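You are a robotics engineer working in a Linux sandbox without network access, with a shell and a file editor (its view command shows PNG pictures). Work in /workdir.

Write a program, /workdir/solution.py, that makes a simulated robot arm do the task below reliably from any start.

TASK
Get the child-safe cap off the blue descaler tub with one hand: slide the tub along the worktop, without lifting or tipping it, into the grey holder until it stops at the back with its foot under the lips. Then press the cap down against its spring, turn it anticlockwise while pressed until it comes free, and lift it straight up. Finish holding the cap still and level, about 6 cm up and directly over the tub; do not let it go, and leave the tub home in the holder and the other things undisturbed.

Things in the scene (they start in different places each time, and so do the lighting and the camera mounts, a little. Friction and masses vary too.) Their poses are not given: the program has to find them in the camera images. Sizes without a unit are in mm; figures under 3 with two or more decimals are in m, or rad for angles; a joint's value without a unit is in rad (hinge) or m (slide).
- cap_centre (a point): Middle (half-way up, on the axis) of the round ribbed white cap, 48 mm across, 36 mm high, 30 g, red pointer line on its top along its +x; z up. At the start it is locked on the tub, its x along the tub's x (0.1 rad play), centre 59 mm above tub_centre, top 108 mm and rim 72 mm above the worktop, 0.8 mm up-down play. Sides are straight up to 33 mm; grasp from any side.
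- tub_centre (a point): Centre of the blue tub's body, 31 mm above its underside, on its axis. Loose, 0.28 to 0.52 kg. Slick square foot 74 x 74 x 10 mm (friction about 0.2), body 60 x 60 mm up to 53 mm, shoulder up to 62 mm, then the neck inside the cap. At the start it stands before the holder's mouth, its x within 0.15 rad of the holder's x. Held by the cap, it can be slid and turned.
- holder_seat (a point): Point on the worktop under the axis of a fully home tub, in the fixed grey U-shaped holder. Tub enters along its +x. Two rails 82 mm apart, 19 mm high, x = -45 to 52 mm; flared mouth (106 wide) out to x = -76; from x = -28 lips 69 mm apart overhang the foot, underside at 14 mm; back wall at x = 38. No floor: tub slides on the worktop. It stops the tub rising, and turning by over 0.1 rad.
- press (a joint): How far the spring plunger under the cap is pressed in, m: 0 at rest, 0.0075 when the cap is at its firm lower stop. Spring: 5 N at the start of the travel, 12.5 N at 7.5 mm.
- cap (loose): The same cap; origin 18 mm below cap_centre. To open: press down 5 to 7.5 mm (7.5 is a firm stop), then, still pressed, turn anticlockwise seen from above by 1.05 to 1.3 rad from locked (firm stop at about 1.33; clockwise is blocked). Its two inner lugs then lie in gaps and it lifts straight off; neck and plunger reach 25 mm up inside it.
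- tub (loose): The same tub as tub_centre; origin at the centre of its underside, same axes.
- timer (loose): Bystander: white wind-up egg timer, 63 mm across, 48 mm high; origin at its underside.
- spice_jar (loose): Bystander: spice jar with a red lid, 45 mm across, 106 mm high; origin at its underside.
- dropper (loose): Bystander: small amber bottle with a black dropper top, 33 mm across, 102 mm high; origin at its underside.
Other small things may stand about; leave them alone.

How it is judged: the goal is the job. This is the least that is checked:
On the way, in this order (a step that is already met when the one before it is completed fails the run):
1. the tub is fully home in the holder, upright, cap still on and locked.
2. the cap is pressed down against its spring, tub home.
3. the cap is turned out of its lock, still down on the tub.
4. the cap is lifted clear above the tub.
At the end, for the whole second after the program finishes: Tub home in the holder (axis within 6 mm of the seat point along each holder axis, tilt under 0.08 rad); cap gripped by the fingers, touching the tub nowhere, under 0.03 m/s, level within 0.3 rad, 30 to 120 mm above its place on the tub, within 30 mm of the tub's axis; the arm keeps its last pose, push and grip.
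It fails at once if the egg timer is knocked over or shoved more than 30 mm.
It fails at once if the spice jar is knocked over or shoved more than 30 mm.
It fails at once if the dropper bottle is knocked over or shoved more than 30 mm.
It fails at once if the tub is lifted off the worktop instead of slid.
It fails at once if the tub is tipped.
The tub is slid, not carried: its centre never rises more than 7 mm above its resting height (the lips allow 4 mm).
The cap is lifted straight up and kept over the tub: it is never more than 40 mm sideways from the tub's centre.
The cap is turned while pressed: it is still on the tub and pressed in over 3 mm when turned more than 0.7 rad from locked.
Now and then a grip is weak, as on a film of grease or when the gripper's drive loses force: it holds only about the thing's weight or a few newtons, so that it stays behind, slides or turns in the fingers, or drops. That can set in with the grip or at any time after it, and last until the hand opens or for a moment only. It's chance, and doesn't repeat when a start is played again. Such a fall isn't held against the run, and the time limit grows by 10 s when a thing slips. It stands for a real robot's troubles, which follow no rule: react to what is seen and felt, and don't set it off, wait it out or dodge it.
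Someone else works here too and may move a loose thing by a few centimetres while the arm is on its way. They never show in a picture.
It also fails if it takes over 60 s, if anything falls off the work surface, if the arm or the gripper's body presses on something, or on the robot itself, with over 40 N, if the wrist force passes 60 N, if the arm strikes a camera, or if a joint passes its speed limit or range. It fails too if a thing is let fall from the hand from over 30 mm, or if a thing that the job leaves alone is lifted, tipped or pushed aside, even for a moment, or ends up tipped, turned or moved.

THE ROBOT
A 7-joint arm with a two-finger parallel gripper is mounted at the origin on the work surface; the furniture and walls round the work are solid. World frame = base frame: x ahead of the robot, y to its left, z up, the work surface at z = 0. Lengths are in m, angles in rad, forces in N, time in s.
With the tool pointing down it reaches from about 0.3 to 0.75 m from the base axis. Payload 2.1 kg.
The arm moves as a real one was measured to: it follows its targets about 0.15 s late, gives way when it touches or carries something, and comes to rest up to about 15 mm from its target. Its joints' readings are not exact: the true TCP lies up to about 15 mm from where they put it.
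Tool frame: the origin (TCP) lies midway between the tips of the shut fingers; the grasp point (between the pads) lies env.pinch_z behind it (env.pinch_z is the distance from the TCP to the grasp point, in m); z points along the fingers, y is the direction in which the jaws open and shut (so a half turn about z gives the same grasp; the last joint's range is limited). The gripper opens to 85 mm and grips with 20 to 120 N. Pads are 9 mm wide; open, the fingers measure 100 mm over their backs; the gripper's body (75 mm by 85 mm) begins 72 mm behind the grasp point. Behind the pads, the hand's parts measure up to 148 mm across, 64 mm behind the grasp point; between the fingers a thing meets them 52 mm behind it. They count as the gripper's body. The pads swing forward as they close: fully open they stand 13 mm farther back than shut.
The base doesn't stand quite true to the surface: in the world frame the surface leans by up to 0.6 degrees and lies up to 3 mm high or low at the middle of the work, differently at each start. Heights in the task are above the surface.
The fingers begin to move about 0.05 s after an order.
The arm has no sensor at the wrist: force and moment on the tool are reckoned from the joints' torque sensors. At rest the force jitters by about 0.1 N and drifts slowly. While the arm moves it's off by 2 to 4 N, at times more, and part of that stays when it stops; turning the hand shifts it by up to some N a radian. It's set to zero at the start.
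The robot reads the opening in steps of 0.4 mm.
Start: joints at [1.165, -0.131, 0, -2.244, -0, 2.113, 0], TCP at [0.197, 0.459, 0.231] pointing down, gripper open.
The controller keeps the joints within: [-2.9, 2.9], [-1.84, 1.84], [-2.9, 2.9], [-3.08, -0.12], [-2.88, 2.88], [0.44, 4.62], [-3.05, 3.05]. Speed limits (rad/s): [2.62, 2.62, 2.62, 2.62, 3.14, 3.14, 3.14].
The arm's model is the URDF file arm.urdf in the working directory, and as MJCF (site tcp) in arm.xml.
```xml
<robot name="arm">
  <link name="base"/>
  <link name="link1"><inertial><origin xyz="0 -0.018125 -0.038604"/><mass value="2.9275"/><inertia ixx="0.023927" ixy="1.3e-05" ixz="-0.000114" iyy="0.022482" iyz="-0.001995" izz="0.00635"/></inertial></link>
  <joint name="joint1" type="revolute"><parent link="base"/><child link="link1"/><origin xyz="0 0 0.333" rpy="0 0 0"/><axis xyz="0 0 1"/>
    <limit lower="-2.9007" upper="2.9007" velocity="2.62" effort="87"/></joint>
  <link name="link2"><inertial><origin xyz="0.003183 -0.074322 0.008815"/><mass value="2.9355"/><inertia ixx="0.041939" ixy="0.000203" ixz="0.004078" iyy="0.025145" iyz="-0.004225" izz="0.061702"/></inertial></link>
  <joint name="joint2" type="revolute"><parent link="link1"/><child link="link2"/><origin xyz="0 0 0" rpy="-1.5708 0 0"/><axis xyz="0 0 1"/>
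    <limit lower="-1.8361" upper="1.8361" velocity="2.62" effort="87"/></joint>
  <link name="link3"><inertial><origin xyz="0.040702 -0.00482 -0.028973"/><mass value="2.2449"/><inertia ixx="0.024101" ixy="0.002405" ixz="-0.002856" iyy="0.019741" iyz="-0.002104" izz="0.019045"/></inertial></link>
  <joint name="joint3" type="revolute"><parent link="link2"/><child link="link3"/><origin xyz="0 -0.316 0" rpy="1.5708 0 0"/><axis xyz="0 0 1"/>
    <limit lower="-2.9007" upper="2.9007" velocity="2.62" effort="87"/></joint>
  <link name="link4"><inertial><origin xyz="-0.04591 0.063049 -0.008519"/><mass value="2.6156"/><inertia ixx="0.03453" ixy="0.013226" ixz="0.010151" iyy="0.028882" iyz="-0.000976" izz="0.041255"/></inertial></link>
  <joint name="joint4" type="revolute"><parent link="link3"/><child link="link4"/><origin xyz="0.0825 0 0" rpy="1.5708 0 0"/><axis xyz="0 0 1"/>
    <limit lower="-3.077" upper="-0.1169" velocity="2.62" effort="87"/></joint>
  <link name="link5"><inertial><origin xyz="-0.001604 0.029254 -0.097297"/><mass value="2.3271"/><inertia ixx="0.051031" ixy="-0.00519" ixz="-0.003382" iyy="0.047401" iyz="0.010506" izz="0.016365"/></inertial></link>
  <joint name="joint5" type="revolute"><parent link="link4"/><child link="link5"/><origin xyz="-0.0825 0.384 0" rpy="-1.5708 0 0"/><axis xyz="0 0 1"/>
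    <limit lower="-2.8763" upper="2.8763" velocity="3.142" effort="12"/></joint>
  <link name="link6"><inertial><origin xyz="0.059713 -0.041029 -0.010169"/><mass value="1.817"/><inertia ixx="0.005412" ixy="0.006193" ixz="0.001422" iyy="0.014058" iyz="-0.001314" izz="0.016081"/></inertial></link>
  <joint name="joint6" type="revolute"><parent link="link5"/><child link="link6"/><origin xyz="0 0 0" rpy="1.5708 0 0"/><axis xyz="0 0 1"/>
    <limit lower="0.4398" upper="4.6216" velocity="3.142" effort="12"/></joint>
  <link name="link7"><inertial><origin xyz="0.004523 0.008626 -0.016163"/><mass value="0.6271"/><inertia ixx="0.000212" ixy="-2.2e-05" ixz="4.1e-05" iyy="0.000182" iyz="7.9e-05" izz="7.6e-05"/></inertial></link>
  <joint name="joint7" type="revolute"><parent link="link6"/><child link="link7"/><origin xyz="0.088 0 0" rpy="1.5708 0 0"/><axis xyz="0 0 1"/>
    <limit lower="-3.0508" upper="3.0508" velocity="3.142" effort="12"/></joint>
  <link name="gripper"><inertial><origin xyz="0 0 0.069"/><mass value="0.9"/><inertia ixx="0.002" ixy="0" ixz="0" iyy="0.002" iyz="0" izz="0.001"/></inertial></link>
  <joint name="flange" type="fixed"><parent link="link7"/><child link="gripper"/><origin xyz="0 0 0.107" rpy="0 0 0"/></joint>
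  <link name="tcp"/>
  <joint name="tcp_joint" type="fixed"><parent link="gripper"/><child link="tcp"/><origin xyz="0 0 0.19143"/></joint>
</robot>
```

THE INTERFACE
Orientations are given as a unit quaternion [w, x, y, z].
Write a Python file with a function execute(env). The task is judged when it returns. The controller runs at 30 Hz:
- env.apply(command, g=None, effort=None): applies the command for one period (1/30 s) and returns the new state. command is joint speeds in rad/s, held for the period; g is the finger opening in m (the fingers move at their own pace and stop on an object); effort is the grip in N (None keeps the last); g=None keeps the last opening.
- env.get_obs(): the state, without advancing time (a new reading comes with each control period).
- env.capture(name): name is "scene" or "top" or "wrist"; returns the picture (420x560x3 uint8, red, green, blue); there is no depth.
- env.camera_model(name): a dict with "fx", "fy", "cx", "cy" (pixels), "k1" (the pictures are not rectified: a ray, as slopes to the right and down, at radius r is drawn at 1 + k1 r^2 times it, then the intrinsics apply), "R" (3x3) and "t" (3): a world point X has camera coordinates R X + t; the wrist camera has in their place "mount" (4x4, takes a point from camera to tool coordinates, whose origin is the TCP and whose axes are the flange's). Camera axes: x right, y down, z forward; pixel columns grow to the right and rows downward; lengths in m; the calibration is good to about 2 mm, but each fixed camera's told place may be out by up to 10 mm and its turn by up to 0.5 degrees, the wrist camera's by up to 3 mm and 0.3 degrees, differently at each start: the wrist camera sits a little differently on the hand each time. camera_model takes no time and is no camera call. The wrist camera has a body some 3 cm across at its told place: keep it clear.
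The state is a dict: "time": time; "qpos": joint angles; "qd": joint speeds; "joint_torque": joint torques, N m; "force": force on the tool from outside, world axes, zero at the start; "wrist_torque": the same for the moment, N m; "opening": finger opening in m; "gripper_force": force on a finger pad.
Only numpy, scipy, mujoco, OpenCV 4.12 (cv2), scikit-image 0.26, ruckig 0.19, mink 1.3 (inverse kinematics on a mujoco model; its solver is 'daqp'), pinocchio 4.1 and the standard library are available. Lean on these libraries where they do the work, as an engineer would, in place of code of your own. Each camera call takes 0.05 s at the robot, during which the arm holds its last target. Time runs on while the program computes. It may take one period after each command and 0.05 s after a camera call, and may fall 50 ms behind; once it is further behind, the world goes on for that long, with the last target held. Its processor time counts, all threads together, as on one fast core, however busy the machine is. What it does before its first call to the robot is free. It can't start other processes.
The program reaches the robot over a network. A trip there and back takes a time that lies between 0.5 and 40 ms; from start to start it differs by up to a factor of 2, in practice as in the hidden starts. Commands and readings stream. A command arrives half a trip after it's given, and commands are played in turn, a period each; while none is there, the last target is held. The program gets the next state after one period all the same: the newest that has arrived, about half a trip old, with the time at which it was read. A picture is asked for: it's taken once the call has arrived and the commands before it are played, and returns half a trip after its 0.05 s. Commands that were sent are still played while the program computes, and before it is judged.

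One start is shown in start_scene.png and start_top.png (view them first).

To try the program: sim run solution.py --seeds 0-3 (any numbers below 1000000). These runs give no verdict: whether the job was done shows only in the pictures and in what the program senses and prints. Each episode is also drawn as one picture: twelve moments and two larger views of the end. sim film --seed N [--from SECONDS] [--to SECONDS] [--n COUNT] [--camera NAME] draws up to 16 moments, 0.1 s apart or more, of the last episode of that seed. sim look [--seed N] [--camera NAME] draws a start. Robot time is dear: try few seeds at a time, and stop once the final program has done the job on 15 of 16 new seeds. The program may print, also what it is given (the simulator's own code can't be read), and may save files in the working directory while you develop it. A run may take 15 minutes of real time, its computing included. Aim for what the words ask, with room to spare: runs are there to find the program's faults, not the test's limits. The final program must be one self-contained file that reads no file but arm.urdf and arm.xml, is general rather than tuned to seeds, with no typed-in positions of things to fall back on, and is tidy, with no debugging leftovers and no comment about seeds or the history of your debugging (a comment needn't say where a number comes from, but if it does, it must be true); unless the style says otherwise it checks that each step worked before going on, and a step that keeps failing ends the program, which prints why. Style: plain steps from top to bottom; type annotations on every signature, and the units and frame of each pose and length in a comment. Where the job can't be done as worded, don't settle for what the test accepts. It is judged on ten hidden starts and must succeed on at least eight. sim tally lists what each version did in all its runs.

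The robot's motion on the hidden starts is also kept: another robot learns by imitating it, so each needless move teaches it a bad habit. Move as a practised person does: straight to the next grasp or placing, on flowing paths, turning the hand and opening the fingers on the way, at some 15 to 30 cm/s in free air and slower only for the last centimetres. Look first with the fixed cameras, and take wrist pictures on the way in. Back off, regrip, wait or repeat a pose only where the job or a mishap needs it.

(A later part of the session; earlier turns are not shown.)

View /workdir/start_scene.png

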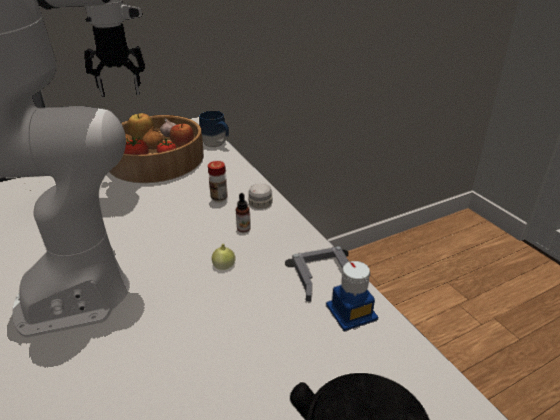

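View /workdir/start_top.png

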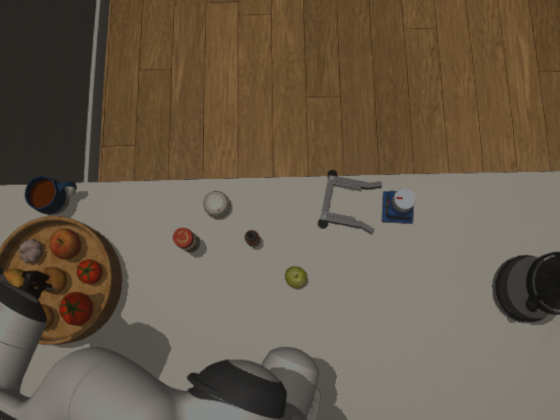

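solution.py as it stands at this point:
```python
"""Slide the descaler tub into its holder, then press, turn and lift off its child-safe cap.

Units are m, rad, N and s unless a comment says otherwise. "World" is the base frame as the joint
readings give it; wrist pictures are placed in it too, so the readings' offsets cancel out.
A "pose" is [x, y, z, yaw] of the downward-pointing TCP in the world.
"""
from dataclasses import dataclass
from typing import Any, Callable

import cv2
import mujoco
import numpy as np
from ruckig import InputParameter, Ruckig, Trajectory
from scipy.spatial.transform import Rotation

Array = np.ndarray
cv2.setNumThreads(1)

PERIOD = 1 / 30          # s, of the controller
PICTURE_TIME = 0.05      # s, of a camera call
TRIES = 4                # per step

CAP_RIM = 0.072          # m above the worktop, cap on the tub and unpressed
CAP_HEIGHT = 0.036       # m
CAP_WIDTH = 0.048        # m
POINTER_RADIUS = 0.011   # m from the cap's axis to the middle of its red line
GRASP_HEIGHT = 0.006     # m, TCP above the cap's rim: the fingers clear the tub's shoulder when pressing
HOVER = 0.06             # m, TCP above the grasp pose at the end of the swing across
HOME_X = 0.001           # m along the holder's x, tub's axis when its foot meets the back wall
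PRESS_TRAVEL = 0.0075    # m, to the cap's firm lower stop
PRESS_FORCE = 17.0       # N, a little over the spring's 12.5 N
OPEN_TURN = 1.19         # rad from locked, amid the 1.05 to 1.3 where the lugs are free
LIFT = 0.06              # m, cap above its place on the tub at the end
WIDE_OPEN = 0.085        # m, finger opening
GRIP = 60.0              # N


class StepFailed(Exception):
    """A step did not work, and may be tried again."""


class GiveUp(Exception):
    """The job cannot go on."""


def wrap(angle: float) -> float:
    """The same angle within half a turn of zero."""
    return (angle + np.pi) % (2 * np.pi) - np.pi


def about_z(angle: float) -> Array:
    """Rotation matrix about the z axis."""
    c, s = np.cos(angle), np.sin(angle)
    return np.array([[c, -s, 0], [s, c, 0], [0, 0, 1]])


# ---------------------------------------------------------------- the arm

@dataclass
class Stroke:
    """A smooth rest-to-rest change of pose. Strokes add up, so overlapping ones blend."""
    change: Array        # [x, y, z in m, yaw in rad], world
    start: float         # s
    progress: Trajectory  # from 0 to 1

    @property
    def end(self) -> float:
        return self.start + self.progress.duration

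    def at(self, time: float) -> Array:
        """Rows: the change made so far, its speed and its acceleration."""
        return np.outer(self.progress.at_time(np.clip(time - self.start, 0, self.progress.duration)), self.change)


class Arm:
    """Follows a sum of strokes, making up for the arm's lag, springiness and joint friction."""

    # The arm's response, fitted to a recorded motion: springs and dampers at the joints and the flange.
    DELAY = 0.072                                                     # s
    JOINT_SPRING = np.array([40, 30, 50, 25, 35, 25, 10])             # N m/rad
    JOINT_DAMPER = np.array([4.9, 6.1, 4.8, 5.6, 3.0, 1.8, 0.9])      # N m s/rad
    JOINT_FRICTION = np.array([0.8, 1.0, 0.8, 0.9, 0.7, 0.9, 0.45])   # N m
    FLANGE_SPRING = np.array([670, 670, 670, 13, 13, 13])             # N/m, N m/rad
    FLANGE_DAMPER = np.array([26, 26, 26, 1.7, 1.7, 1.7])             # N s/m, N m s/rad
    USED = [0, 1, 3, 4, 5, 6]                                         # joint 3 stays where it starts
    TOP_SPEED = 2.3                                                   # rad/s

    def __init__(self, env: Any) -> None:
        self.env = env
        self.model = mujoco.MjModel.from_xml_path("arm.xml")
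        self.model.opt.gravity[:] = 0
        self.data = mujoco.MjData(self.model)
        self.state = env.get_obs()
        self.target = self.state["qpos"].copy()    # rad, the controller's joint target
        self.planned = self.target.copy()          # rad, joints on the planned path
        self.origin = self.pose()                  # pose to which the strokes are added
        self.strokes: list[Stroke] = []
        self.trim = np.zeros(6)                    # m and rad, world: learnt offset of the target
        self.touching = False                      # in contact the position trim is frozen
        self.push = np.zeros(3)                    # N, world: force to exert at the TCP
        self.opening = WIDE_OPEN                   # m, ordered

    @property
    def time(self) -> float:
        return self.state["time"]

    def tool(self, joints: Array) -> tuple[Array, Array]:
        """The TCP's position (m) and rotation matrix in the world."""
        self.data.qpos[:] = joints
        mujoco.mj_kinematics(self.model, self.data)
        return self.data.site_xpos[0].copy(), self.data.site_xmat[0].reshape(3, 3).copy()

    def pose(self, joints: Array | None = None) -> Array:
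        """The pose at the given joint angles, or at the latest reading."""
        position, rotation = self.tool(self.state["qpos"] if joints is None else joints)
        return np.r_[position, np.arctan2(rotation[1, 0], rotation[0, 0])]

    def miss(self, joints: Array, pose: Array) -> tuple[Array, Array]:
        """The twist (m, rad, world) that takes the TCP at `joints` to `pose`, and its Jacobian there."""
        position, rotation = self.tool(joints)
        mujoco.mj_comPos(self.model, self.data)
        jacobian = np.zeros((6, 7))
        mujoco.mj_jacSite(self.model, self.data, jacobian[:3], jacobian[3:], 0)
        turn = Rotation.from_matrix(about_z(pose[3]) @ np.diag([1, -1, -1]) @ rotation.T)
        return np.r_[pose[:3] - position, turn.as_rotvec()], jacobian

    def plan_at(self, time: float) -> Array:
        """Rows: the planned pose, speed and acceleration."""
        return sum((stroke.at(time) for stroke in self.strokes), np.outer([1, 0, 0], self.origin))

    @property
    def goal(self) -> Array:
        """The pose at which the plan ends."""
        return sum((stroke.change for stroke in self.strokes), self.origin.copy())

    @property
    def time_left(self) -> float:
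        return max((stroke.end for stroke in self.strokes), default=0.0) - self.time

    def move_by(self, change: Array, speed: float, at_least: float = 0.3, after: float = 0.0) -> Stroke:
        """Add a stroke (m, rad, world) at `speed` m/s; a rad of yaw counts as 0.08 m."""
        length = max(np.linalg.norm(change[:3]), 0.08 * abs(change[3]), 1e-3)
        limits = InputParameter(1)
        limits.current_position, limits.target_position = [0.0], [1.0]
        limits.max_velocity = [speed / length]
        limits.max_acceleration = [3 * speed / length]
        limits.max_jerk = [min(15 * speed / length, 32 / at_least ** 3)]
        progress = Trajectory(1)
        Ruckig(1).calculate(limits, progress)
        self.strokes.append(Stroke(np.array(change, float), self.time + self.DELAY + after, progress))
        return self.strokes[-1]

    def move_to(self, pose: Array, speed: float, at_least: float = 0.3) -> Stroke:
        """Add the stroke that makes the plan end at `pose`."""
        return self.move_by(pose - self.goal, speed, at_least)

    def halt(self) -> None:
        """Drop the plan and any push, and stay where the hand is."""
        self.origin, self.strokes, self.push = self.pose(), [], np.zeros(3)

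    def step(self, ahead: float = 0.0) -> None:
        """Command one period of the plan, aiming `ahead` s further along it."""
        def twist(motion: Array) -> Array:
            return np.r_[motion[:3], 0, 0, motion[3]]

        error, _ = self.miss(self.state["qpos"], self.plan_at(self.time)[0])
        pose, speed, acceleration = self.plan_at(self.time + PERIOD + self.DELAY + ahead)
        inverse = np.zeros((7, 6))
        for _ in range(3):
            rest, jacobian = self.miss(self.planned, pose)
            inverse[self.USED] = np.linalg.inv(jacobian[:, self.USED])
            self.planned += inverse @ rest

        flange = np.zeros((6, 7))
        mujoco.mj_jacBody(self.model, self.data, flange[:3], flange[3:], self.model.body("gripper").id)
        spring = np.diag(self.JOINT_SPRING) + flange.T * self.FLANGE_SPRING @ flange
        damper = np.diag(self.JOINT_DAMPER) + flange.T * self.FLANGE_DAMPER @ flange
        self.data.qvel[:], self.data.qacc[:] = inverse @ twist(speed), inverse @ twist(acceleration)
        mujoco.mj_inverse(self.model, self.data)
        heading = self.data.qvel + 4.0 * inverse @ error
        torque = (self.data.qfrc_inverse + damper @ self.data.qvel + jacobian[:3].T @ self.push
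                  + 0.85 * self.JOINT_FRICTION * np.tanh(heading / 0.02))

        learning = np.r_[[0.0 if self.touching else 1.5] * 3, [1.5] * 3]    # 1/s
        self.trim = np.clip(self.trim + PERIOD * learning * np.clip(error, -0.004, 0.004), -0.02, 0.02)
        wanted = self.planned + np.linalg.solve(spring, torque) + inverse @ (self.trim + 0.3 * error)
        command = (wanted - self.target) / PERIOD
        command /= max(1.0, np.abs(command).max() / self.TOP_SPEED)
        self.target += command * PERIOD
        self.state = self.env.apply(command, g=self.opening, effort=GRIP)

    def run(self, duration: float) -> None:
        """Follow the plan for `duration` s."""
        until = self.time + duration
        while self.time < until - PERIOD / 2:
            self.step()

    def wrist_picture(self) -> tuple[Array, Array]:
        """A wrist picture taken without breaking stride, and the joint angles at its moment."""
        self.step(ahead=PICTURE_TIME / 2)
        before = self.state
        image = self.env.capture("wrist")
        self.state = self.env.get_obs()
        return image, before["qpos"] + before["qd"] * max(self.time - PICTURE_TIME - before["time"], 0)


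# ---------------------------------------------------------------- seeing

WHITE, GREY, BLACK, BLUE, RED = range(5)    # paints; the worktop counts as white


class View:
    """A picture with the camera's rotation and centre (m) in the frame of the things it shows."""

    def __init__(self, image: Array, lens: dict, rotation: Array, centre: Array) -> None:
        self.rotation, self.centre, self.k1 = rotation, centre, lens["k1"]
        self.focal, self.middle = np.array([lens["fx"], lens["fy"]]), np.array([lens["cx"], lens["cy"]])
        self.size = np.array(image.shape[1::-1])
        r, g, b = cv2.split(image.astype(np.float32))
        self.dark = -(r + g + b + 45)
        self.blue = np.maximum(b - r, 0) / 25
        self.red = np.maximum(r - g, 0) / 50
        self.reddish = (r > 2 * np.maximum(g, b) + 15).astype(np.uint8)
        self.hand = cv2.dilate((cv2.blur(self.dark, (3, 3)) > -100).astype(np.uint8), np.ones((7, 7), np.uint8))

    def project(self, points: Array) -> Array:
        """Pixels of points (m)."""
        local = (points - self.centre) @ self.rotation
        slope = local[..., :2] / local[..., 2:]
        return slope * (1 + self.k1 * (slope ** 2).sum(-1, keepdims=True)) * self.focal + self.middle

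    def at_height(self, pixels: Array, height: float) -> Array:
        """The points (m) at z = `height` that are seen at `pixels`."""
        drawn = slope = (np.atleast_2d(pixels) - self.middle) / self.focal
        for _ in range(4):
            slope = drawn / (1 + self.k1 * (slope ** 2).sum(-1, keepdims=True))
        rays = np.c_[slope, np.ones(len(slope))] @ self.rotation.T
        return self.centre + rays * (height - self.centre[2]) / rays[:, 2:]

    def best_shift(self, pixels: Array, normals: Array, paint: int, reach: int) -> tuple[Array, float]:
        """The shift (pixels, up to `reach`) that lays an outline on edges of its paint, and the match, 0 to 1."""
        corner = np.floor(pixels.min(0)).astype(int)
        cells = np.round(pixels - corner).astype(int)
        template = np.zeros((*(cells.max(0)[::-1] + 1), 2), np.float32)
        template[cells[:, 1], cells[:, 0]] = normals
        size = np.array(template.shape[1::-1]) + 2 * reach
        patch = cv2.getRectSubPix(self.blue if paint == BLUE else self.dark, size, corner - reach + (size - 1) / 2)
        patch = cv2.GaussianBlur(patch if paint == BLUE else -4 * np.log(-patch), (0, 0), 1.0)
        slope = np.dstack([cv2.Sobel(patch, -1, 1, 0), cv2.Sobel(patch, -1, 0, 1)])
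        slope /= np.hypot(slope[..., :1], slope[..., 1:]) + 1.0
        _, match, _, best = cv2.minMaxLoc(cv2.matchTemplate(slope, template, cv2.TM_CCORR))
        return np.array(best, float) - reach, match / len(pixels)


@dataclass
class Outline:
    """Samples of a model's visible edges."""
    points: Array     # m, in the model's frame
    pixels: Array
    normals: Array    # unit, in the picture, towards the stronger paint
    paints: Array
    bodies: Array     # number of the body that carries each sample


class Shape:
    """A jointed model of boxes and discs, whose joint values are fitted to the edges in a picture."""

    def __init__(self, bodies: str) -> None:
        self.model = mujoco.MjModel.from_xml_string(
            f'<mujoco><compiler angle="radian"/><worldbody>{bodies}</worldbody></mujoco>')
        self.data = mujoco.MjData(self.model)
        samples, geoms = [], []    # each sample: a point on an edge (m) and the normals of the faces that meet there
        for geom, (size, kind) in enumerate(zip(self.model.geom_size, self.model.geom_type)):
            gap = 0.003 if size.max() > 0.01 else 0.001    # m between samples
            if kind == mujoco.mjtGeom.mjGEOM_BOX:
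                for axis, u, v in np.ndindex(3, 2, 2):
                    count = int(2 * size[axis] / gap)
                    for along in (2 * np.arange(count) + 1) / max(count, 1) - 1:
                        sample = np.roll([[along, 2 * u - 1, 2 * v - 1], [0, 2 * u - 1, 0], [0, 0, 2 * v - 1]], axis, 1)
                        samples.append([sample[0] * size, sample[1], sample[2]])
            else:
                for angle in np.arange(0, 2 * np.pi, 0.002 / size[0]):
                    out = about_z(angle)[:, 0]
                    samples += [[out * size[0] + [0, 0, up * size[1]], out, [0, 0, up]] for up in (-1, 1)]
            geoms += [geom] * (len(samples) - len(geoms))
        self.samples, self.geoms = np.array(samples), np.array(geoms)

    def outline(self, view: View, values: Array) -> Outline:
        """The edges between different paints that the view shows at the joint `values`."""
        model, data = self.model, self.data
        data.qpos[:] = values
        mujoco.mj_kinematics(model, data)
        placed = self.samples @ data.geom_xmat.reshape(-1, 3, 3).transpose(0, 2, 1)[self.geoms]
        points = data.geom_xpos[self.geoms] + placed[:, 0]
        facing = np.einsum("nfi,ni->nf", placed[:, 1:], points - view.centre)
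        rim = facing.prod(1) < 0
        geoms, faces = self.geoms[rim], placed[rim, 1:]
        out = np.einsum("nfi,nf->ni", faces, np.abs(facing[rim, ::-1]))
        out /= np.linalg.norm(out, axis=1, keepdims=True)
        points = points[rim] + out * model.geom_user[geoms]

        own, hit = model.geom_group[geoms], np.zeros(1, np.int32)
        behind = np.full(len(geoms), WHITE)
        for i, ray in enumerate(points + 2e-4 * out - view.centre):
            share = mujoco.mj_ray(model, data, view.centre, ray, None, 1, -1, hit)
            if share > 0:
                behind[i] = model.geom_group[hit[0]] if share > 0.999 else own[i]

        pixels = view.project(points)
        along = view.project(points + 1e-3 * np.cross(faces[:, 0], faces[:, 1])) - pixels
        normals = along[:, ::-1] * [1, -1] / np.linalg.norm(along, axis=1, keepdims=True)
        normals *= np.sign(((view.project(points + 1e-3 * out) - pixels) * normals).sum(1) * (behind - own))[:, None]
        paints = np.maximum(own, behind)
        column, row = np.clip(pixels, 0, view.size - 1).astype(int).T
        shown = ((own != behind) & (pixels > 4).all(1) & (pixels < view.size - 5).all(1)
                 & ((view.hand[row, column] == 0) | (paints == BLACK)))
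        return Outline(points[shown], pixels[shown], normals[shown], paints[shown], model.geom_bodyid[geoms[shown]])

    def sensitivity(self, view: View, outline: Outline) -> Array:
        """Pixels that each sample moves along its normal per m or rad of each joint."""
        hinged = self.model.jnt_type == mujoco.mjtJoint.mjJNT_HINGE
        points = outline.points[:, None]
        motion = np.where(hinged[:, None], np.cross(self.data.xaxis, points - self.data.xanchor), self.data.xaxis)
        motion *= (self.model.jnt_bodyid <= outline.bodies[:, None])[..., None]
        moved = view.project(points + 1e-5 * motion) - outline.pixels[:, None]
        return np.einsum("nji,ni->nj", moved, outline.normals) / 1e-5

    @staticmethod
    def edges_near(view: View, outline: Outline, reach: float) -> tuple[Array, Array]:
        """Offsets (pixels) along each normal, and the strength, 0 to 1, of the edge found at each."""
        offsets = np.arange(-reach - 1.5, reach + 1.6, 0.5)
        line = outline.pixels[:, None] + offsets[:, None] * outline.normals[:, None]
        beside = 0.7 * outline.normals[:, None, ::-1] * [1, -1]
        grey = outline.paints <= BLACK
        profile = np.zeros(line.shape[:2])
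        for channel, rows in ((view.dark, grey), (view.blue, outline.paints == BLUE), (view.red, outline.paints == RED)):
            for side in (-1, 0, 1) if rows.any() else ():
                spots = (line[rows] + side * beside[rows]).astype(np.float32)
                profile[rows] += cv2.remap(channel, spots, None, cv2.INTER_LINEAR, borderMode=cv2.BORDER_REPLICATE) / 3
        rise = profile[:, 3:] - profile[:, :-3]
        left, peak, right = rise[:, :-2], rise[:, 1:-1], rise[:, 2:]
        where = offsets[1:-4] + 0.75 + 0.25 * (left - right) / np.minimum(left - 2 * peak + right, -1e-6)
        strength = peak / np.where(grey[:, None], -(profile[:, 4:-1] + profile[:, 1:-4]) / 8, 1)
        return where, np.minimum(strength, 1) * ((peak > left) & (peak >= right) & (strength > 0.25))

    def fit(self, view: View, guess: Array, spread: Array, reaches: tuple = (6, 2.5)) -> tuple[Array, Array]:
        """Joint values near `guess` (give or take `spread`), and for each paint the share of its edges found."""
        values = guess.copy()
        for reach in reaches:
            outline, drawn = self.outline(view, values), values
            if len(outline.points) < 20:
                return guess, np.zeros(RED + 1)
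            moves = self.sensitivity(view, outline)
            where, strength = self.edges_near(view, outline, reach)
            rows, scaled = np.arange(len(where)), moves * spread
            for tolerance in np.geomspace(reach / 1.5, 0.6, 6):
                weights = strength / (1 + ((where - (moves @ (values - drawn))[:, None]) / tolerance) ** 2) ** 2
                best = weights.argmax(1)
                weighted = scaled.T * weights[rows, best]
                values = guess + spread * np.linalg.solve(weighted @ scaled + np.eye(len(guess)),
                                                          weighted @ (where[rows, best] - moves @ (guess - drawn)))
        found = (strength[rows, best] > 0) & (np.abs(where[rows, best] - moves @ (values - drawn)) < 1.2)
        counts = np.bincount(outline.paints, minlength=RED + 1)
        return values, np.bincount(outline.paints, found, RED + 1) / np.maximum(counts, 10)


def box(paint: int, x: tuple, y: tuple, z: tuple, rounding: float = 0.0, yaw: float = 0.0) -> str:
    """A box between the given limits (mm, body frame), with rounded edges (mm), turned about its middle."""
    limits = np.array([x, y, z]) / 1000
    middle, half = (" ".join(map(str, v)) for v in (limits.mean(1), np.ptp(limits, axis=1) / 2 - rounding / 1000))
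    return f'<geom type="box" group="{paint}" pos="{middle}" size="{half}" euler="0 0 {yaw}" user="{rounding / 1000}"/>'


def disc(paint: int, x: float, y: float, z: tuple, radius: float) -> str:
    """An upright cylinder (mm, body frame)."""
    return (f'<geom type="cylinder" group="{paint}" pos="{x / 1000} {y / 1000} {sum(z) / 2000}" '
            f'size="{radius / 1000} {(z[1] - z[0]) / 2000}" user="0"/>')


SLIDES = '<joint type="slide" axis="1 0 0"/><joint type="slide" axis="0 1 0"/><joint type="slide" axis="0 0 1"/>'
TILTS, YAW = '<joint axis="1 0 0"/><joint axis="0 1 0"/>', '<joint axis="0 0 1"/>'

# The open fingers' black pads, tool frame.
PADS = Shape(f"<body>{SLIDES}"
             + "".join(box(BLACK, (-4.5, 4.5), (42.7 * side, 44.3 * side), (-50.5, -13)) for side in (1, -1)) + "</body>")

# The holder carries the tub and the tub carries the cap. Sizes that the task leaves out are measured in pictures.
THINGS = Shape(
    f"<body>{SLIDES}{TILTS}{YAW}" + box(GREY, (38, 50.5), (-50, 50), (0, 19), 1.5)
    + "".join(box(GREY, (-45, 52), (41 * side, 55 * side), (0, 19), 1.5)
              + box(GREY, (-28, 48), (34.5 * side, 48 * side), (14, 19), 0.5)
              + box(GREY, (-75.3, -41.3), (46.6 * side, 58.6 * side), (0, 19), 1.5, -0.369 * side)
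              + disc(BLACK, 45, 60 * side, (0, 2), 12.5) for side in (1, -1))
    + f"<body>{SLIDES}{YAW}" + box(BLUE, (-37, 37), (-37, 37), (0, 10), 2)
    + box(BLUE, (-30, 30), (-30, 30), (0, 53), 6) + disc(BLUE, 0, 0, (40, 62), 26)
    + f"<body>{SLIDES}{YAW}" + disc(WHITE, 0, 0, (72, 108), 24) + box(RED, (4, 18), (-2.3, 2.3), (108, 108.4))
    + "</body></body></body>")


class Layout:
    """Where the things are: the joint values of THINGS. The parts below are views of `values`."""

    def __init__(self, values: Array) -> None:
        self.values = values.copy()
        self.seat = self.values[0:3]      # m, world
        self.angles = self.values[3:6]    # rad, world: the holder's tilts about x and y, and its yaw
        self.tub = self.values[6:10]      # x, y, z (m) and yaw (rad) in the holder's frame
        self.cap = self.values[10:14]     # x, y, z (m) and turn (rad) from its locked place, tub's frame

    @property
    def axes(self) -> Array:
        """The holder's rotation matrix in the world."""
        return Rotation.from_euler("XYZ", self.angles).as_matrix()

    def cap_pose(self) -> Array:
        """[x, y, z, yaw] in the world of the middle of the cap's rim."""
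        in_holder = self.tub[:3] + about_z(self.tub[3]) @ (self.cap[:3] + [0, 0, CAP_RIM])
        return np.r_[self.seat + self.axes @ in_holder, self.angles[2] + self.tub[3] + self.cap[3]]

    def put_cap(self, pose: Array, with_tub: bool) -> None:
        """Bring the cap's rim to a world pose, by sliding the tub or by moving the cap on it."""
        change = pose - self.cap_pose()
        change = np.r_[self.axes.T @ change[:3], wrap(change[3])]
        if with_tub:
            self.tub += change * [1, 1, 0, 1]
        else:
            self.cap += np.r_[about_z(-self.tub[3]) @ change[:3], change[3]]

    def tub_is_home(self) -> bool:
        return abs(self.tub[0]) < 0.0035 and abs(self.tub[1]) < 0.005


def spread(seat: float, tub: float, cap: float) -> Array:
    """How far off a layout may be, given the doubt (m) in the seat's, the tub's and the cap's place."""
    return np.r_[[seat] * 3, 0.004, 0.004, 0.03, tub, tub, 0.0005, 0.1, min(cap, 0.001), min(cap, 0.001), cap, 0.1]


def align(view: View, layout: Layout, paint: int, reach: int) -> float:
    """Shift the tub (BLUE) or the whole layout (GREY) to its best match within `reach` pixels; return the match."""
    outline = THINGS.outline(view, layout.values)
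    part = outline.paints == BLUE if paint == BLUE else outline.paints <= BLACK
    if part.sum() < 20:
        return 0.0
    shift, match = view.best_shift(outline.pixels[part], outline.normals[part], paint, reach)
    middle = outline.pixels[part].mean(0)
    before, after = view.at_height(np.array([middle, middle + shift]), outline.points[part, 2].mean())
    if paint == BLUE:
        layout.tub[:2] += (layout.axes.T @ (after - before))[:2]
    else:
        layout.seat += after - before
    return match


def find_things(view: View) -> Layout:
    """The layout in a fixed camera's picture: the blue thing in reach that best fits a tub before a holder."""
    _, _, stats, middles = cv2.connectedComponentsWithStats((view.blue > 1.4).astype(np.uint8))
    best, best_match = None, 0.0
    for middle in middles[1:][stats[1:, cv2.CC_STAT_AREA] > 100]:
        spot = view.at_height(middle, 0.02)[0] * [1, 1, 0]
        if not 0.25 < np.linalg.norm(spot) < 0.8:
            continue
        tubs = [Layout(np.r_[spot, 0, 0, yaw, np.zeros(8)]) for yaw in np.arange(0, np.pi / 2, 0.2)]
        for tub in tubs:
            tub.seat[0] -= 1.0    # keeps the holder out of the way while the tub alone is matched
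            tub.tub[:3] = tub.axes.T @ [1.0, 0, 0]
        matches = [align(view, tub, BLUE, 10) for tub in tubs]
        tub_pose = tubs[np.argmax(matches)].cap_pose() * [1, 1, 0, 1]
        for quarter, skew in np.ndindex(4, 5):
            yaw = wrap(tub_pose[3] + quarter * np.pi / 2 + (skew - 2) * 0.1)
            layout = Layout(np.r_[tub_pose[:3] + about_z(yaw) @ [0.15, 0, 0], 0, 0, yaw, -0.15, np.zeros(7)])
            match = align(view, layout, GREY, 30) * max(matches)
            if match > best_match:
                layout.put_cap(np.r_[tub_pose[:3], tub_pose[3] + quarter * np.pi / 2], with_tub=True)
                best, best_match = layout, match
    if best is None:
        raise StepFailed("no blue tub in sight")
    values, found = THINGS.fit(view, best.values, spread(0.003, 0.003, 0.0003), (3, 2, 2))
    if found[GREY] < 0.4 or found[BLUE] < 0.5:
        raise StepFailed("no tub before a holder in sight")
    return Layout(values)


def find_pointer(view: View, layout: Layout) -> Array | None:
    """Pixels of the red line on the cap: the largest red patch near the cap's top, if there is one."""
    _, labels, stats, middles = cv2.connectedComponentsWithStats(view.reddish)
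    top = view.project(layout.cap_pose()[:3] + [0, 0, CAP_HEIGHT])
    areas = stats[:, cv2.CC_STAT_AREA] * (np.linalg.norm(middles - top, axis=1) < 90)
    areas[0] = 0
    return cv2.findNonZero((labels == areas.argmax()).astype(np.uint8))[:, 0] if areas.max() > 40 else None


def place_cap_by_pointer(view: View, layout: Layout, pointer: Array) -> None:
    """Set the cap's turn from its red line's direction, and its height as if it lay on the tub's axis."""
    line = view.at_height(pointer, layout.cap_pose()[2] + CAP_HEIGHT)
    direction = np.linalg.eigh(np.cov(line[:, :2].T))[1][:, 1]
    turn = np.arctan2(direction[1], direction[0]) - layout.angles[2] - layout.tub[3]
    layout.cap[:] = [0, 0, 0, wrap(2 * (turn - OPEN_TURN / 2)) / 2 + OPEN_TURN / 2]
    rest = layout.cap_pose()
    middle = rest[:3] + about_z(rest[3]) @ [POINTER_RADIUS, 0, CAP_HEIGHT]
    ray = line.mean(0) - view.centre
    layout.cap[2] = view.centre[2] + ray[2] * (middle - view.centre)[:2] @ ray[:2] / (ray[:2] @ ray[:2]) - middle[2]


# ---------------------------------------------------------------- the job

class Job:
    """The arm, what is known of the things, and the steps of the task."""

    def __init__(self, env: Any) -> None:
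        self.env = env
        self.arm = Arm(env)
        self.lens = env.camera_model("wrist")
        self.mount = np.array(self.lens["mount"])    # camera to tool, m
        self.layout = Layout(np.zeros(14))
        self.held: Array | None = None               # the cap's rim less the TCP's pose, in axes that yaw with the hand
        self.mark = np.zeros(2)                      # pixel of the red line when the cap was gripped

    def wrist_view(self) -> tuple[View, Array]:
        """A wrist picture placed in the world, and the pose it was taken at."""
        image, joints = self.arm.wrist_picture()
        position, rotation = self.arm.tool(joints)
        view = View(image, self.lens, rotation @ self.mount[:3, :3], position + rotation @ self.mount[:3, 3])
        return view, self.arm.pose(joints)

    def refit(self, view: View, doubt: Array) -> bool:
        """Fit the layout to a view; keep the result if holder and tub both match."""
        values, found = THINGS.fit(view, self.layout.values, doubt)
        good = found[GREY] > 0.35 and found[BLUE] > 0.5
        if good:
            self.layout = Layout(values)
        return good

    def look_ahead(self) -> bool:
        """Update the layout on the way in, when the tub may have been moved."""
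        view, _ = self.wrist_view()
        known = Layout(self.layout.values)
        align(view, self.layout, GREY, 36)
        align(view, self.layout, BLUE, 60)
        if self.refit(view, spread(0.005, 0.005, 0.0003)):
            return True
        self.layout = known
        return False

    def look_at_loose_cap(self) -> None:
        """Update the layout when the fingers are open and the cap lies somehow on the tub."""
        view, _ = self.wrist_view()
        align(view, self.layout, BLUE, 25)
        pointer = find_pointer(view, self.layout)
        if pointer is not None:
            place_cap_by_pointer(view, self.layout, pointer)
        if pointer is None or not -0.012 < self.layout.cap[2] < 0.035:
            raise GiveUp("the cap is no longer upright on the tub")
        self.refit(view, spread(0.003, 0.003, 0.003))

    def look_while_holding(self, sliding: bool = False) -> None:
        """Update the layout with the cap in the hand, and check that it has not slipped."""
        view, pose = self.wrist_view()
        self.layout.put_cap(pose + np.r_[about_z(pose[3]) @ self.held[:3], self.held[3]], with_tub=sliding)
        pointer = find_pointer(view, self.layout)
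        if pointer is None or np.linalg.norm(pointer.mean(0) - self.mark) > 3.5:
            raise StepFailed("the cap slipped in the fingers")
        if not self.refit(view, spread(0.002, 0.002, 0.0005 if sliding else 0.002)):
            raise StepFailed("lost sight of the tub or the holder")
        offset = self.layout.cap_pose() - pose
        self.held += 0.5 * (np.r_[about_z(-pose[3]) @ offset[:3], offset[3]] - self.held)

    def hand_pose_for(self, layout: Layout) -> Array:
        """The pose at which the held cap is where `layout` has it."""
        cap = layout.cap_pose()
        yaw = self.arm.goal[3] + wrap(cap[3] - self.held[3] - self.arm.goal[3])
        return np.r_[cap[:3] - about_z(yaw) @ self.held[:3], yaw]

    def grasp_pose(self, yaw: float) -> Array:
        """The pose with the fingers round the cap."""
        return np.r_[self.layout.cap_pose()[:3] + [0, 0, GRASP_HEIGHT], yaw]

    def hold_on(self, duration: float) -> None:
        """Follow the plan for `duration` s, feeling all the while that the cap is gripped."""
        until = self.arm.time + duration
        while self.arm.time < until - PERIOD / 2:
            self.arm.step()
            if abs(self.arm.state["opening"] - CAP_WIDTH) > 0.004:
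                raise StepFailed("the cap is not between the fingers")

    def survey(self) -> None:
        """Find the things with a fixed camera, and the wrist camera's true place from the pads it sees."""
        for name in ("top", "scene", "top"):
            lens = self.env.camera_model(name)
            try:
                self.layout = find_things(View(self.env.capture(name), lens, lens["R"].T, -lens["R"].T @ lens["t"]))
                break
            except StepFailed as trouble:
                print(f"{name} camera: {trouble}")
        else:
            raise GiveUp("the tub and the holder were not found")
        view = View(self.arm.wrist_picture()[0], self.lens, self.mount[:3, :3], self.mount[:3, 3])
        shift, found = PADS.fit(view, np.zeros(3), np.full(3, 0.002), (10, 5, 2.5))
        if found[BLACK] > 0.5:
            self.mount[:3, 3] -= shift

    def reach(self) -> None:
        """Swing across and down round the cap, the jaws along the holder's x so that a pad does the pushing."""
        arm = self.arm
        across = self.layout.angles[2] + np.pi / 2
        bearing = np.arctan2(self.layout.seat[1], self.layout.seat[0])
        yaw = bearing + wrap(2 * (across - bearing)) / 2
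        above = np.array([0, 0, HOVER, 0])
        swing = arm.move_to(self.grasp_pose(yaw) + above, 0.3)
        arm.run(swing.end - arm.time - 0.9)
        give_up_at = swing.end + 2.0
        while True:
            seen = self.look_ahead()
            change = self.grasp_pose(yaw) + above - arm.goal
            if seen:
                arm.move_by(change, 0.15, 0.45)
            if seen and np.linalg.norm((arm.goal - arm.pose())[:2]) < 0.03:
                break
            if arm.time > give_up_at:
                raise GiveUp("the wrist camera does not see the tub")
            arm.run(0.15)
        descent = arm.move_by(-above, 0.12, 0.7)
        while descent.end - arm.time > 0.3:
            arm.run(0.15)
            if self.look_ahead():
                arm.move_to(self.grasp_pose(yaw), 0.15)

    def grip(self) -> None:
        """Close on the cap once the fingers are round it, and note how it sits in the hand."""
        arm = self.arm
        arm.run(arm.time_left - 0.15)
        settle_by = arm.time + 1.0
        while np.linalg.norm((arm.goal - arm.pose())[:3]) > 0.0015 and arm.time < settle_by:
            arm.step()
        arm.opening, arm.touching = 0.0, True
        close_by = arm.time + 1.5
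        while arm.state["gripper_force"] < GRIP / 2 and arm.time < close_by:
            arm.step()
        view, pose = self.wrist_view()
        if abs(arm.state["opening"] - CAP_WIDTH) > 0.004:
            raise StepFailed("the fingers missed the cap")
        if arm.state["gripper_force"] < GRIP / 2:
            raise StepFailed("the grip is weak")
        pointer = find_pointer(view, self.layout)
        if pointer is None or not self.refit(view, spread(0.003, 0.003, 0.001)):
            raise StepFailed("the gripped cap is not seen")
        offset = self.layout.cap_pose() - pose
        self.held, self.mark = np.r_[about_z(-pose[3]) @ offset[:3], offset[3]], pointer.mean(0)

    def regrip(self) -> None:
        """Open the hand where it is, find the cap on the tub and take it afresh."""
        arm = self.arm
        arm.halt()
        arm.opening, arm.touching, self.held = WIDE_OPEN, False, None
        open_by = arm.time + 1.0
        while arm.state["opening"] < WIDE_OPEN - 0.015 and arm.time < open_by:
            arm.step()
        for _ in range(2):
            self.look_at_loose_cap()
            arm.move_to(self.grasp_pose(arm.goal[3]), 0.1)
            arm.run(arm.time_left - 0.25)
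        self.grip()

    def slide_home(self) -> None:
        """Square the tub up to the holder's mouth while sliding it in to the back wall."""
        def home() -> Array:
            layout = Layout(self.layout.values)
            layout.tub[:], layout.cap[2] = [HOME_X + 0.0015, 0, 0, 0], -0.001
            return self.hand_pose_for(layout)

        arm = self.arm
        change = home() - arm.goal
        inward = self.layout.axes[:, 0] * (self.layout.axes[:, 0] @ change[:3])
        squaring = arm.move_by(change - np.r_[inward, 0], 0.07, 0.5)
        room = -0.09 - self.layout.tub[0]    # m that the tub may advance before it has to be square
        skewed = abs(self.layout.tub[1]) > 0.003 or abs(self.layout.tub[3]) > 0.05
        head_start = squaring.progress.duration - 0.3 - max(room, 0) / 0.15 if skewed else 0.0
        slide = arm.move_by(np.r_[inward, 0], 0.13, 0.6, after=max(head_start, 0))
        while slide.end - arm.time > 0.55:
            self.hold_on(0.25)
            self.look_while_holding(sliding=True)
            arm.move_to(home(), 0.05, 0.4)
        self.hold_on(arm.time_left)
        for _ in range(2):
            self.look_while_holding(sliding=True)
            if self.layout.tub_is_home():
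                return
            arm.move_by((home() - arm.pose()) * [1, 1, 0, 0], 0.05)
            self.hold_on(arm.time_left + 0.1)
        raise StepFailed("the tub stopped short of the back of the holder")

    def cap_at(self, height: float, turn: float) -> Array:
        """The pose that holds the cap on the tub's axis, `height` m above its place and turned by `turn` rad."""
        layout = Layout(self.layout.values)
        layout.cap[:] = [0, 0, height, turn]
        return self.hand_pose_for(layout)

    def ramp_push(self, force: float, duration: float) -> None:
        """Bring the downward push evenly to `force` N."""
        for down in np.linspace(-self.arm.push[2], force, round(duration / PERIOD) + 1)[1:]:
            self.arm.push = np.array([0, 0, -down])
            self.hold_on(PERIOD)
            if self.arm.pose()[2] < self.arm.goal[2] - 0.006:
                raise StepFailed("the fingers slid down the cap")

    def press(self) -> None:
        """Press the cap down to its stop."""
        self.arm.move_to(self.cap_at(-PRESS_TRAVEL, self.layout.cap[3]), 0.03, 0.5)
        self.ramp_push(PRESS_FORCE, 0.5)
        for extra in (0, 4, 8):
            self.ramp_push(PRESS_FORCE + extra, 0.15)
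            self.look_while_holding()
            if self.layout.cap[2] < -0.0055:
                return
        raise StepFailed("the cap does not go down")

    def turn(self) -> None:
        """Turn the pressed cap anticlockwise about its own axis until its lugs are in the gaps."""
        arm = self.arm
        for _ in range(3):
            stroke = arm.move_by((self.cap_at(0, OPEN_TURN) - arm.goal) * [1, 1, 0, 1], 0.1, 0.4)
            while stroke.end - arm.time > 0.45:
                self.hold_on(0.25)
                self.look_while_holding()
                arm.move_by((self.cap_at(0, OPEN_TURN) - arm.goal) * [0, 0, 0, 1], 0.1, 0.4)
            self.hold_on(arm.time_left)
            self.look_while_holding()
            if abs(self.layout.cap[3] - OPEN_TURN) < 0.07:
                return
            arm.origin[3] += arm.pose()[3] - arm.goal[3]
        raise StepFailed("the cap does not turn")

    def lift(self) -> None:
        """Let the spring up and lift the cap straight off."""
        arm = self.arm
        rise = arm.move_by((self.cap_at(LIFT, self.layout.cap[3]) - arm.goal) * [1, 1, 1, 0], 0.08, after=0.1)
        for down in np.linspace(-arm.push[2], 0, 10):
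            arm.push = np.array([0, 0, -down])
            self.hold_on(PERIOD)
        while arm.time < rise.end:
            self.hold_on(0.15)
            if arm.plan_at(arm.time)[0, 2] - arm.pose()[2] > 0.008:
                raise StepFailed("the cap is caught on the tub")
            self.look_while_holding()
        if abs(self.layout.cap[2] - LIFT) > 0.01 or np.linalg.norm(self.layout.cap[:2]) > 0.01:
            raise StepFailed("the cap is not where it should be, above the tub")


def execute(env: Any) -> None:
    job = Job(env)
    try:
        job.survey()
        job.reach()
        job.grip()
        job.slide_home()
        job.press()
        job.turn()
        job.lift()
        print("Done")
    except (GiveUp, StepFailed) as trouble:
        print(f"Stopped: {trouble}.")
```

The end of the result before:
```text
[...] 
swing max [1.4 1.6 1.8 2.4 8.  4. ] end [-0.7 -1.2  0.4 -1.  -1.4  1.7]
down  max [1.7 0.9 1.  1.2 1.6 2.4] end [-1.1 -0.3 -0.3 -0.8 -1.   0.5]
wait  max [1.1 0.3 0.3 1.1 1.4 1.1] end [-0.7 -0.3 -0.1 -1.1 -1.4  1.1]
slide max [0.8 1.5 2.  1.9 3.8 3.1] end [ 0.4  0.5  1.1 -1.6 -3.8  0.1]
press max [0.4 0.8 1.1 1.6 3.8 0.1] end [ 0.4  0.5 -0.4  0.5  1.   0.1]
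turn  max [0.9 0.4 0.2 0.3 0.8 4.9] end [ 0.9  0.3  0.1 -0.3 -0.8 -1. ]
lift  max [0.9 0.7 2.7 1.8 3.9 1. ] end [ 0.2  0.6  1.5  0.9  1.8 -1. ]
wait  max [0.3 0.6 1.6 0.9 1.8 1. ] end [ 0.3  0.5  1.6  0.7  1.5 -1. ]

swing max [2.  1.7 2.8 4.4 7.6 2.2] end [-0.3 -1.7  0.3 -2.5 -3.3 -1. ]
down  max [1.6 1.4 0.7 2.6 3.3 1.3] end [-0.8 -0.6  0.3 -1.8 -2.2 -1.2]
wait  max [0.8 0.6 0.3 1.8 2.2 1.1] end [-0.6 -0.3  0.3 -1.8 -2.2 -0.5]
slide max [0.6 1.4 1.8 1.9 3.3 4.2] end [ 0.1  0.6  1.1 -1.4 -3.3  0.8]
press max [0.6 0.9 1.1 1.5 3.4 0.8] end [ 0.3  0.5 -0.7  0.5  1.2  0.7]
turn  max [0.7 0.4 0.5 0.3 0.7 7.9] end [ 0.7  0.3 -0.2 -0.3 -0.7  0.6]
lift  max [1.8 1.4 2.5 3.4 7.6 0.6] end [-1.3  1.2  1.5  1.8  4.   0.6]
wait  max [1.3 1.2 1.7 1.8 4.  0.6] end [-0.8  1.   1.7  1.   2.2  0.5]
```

```bash
cd /workdir; cat > dev/rec.py <<'E'


import pickle as _pk, time as _tm, os as _os
_exec=execute
def execute(env):
    R=dict(log=[],pics=[],fits=[],ev=[],cams={n:env.camera_model(n) for n in ('scene','top','wrist')}); J=[]
    class W:
        def __getattr__(s,k): return getattr(env,k)
        def apply(s,c,g=None,effort=None):
            o=env.apply(c,g=g,effort=effort); a=J[0].arm
            R['log'].append((o,a.target.copy(),a.plan_at(o['time'])[0],a.push.copy(),g)); return o
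        def capture(s,n):
            o=env.get_obs(); im=env.capture(n); R['pics'].append((n,im,o)); return im
    class Jb(Job):
        def __init__(s,e): super().__init__(e); J.append(s)
    base=Job; globals()['Job']=Jb
    def wrapm(n):
        f=getattr(base,n)
        def g(s,*a,**k):
            R['ev'].append((env.get_obs()['time'],n))
            try: return f(s,*a,**k)
            except Exception as e: R['ev'].append((env.get_obs()['time'],n+' FAILED '+str(e))); raise
        setattr(Jb,n,g)
    for n in ('survey','reach','grip','regrip','slide_home','press','turn','lift','put_back'):
        if hasattr(base,n): wrapm(n)
    f0=THINGS.fit
    def fit(v,g,sp,*a):
        r=f0(v,g,sp,*a); R['fits'].append((len(R['pics'])-1,v.rotation,v.centre,g.copy(),sp,r[0],r[1])); return r
    THINGS.fit=fit
    try: _exec(W())
    finally:
        globals()['Job']=base; del THINGS.fit
        R['mount']=J[0].mount; R['end']=env.get_obs()['time']
        n=f'data/r{len(_os.listdir("data")):03d}.pkl'; _pk.dump(R,open(n,'wb'))
        print(n,' '.join(f'{e}@{t:.1f}' for t,e in R['ev']),'end',round(R['end'],1))
E
cat > dev/go.sh <<'E'
cd /workdir; cat solution.py dev/rec.py > dev/trial.py; sim run dev/trial.py --seeds $1
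E
cat > dev/show.py <<'E'
import sys,pickle; sys.path.insert(0,'.')
from solution import *
np.set_printoptions(precision=1,suppress=True,linewidth=220)
class E0:
    def get_obs(s): return dict(qpos=np.zeros(7),time=0)
A=Arm(E0())
def load(n): return pickle.load(open(f'data/r{int(n):03d}.pkl','rb'))
def draw(R,f,box=(170,60,300,280),s=2):
    n,im,o=R['pics'][f[0]]; v=View(im,R['cams'][n],f[1],f[2]); ol=THINGS.outline(v,f[5])
    x,y,w,h=box; im=(255*(im[...,::-1]/255.)**.7).astype(np.uint8)
    im=cv2.resize(im[y:y+h,x:x+w],None,fx=s,fy=s,interpolation=cv2.INTER_CUBIC)
    for p,k in zip(ol.pixels,ol.paints): cv2.circle(im,tuple(np.round((p-[x,y]+.5)*s-.5).astype(int)),1,[(0,0,0),(0,0,255),(0,255,0),(0,255,255),(255,255,0)][k],-1)
    cv2.putText(im,f"{o['time']:.2f}",(5,20),0,.7,(0,0,255),2); return im
def sheet(ims,c=4,name='dev/a.png'):
    ims=ims+[0*ims[0]]*(-len(ims)%c); cv2.imwrite(name,np.vstack([np.hstack(ims[i:i+c]) for i in range(0,len(ims),c)]))
if __name__=='__main__':
    R=load(sys.argv[1]); print('mount',(R['mount']-R['cams']['wrist']['mount'])[:3,3]*1000, R['mount'][:3,3]*1000)
    rows=[(t,'== '+e) for t,e in R['ev']]
    for f in R['fits']:
        t=R['pics'][f[0]][2]['time']; v=f[5]*1000; rows.append((t,f'   FIT seat{v[:3]} ang{v[3:6]} tub{v[6:10]} cap{v[10:]} {np.round(f[6][1:]*100).astype(int)}'))
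    k=int(sys.argv[2]) if len(sys.argv)>2 else 3
    if k:
      for o,T,pl,pu,g in R['log'][::k]:
        e,J=A.miss(o['qpos'],pl)
        rows.append((o['time'],f"{A.pose(o['qpos'])*1000} err{e*1000} v{np.linalg.norm(J[:3]@o['qd'])*100:.0f} F{o['force']} op{o['opening']*1000:.1f} gf{o['gripper_force']:.0f} push{pu[2]:.0f}"))
    for t,s in sorted(rows,key=lambda r:r[0]): print(f'{t:.2f}',s)
    F=R['fits']; F=[F[i] for i in sorted(set(np.linspace(0,len(F)-1,16).astype(int)))]
    sheet([draw(R,f) for f in F])
E
bash dev/go.sh 0
```

```text
seed 0: ran (9.09 s, 0.05 s of it while the program computed)
  peaks (forces smoothed over 0.04 s; joint_speed as a share of its limit): {'wrist_N': 30.72, 'joint_speed': 0.38}
  printed:
    Stopped: the cap does not go down.
    data/r002.pkl survey@0.0 reach@0.2 grip@4.0 slide_home@4.7 press@6.6 press FAILED the cap does not go down@7.8 end 7.8
seed 0 drawn, picture: /workdir/pics/film_3_0.png
1 run
```

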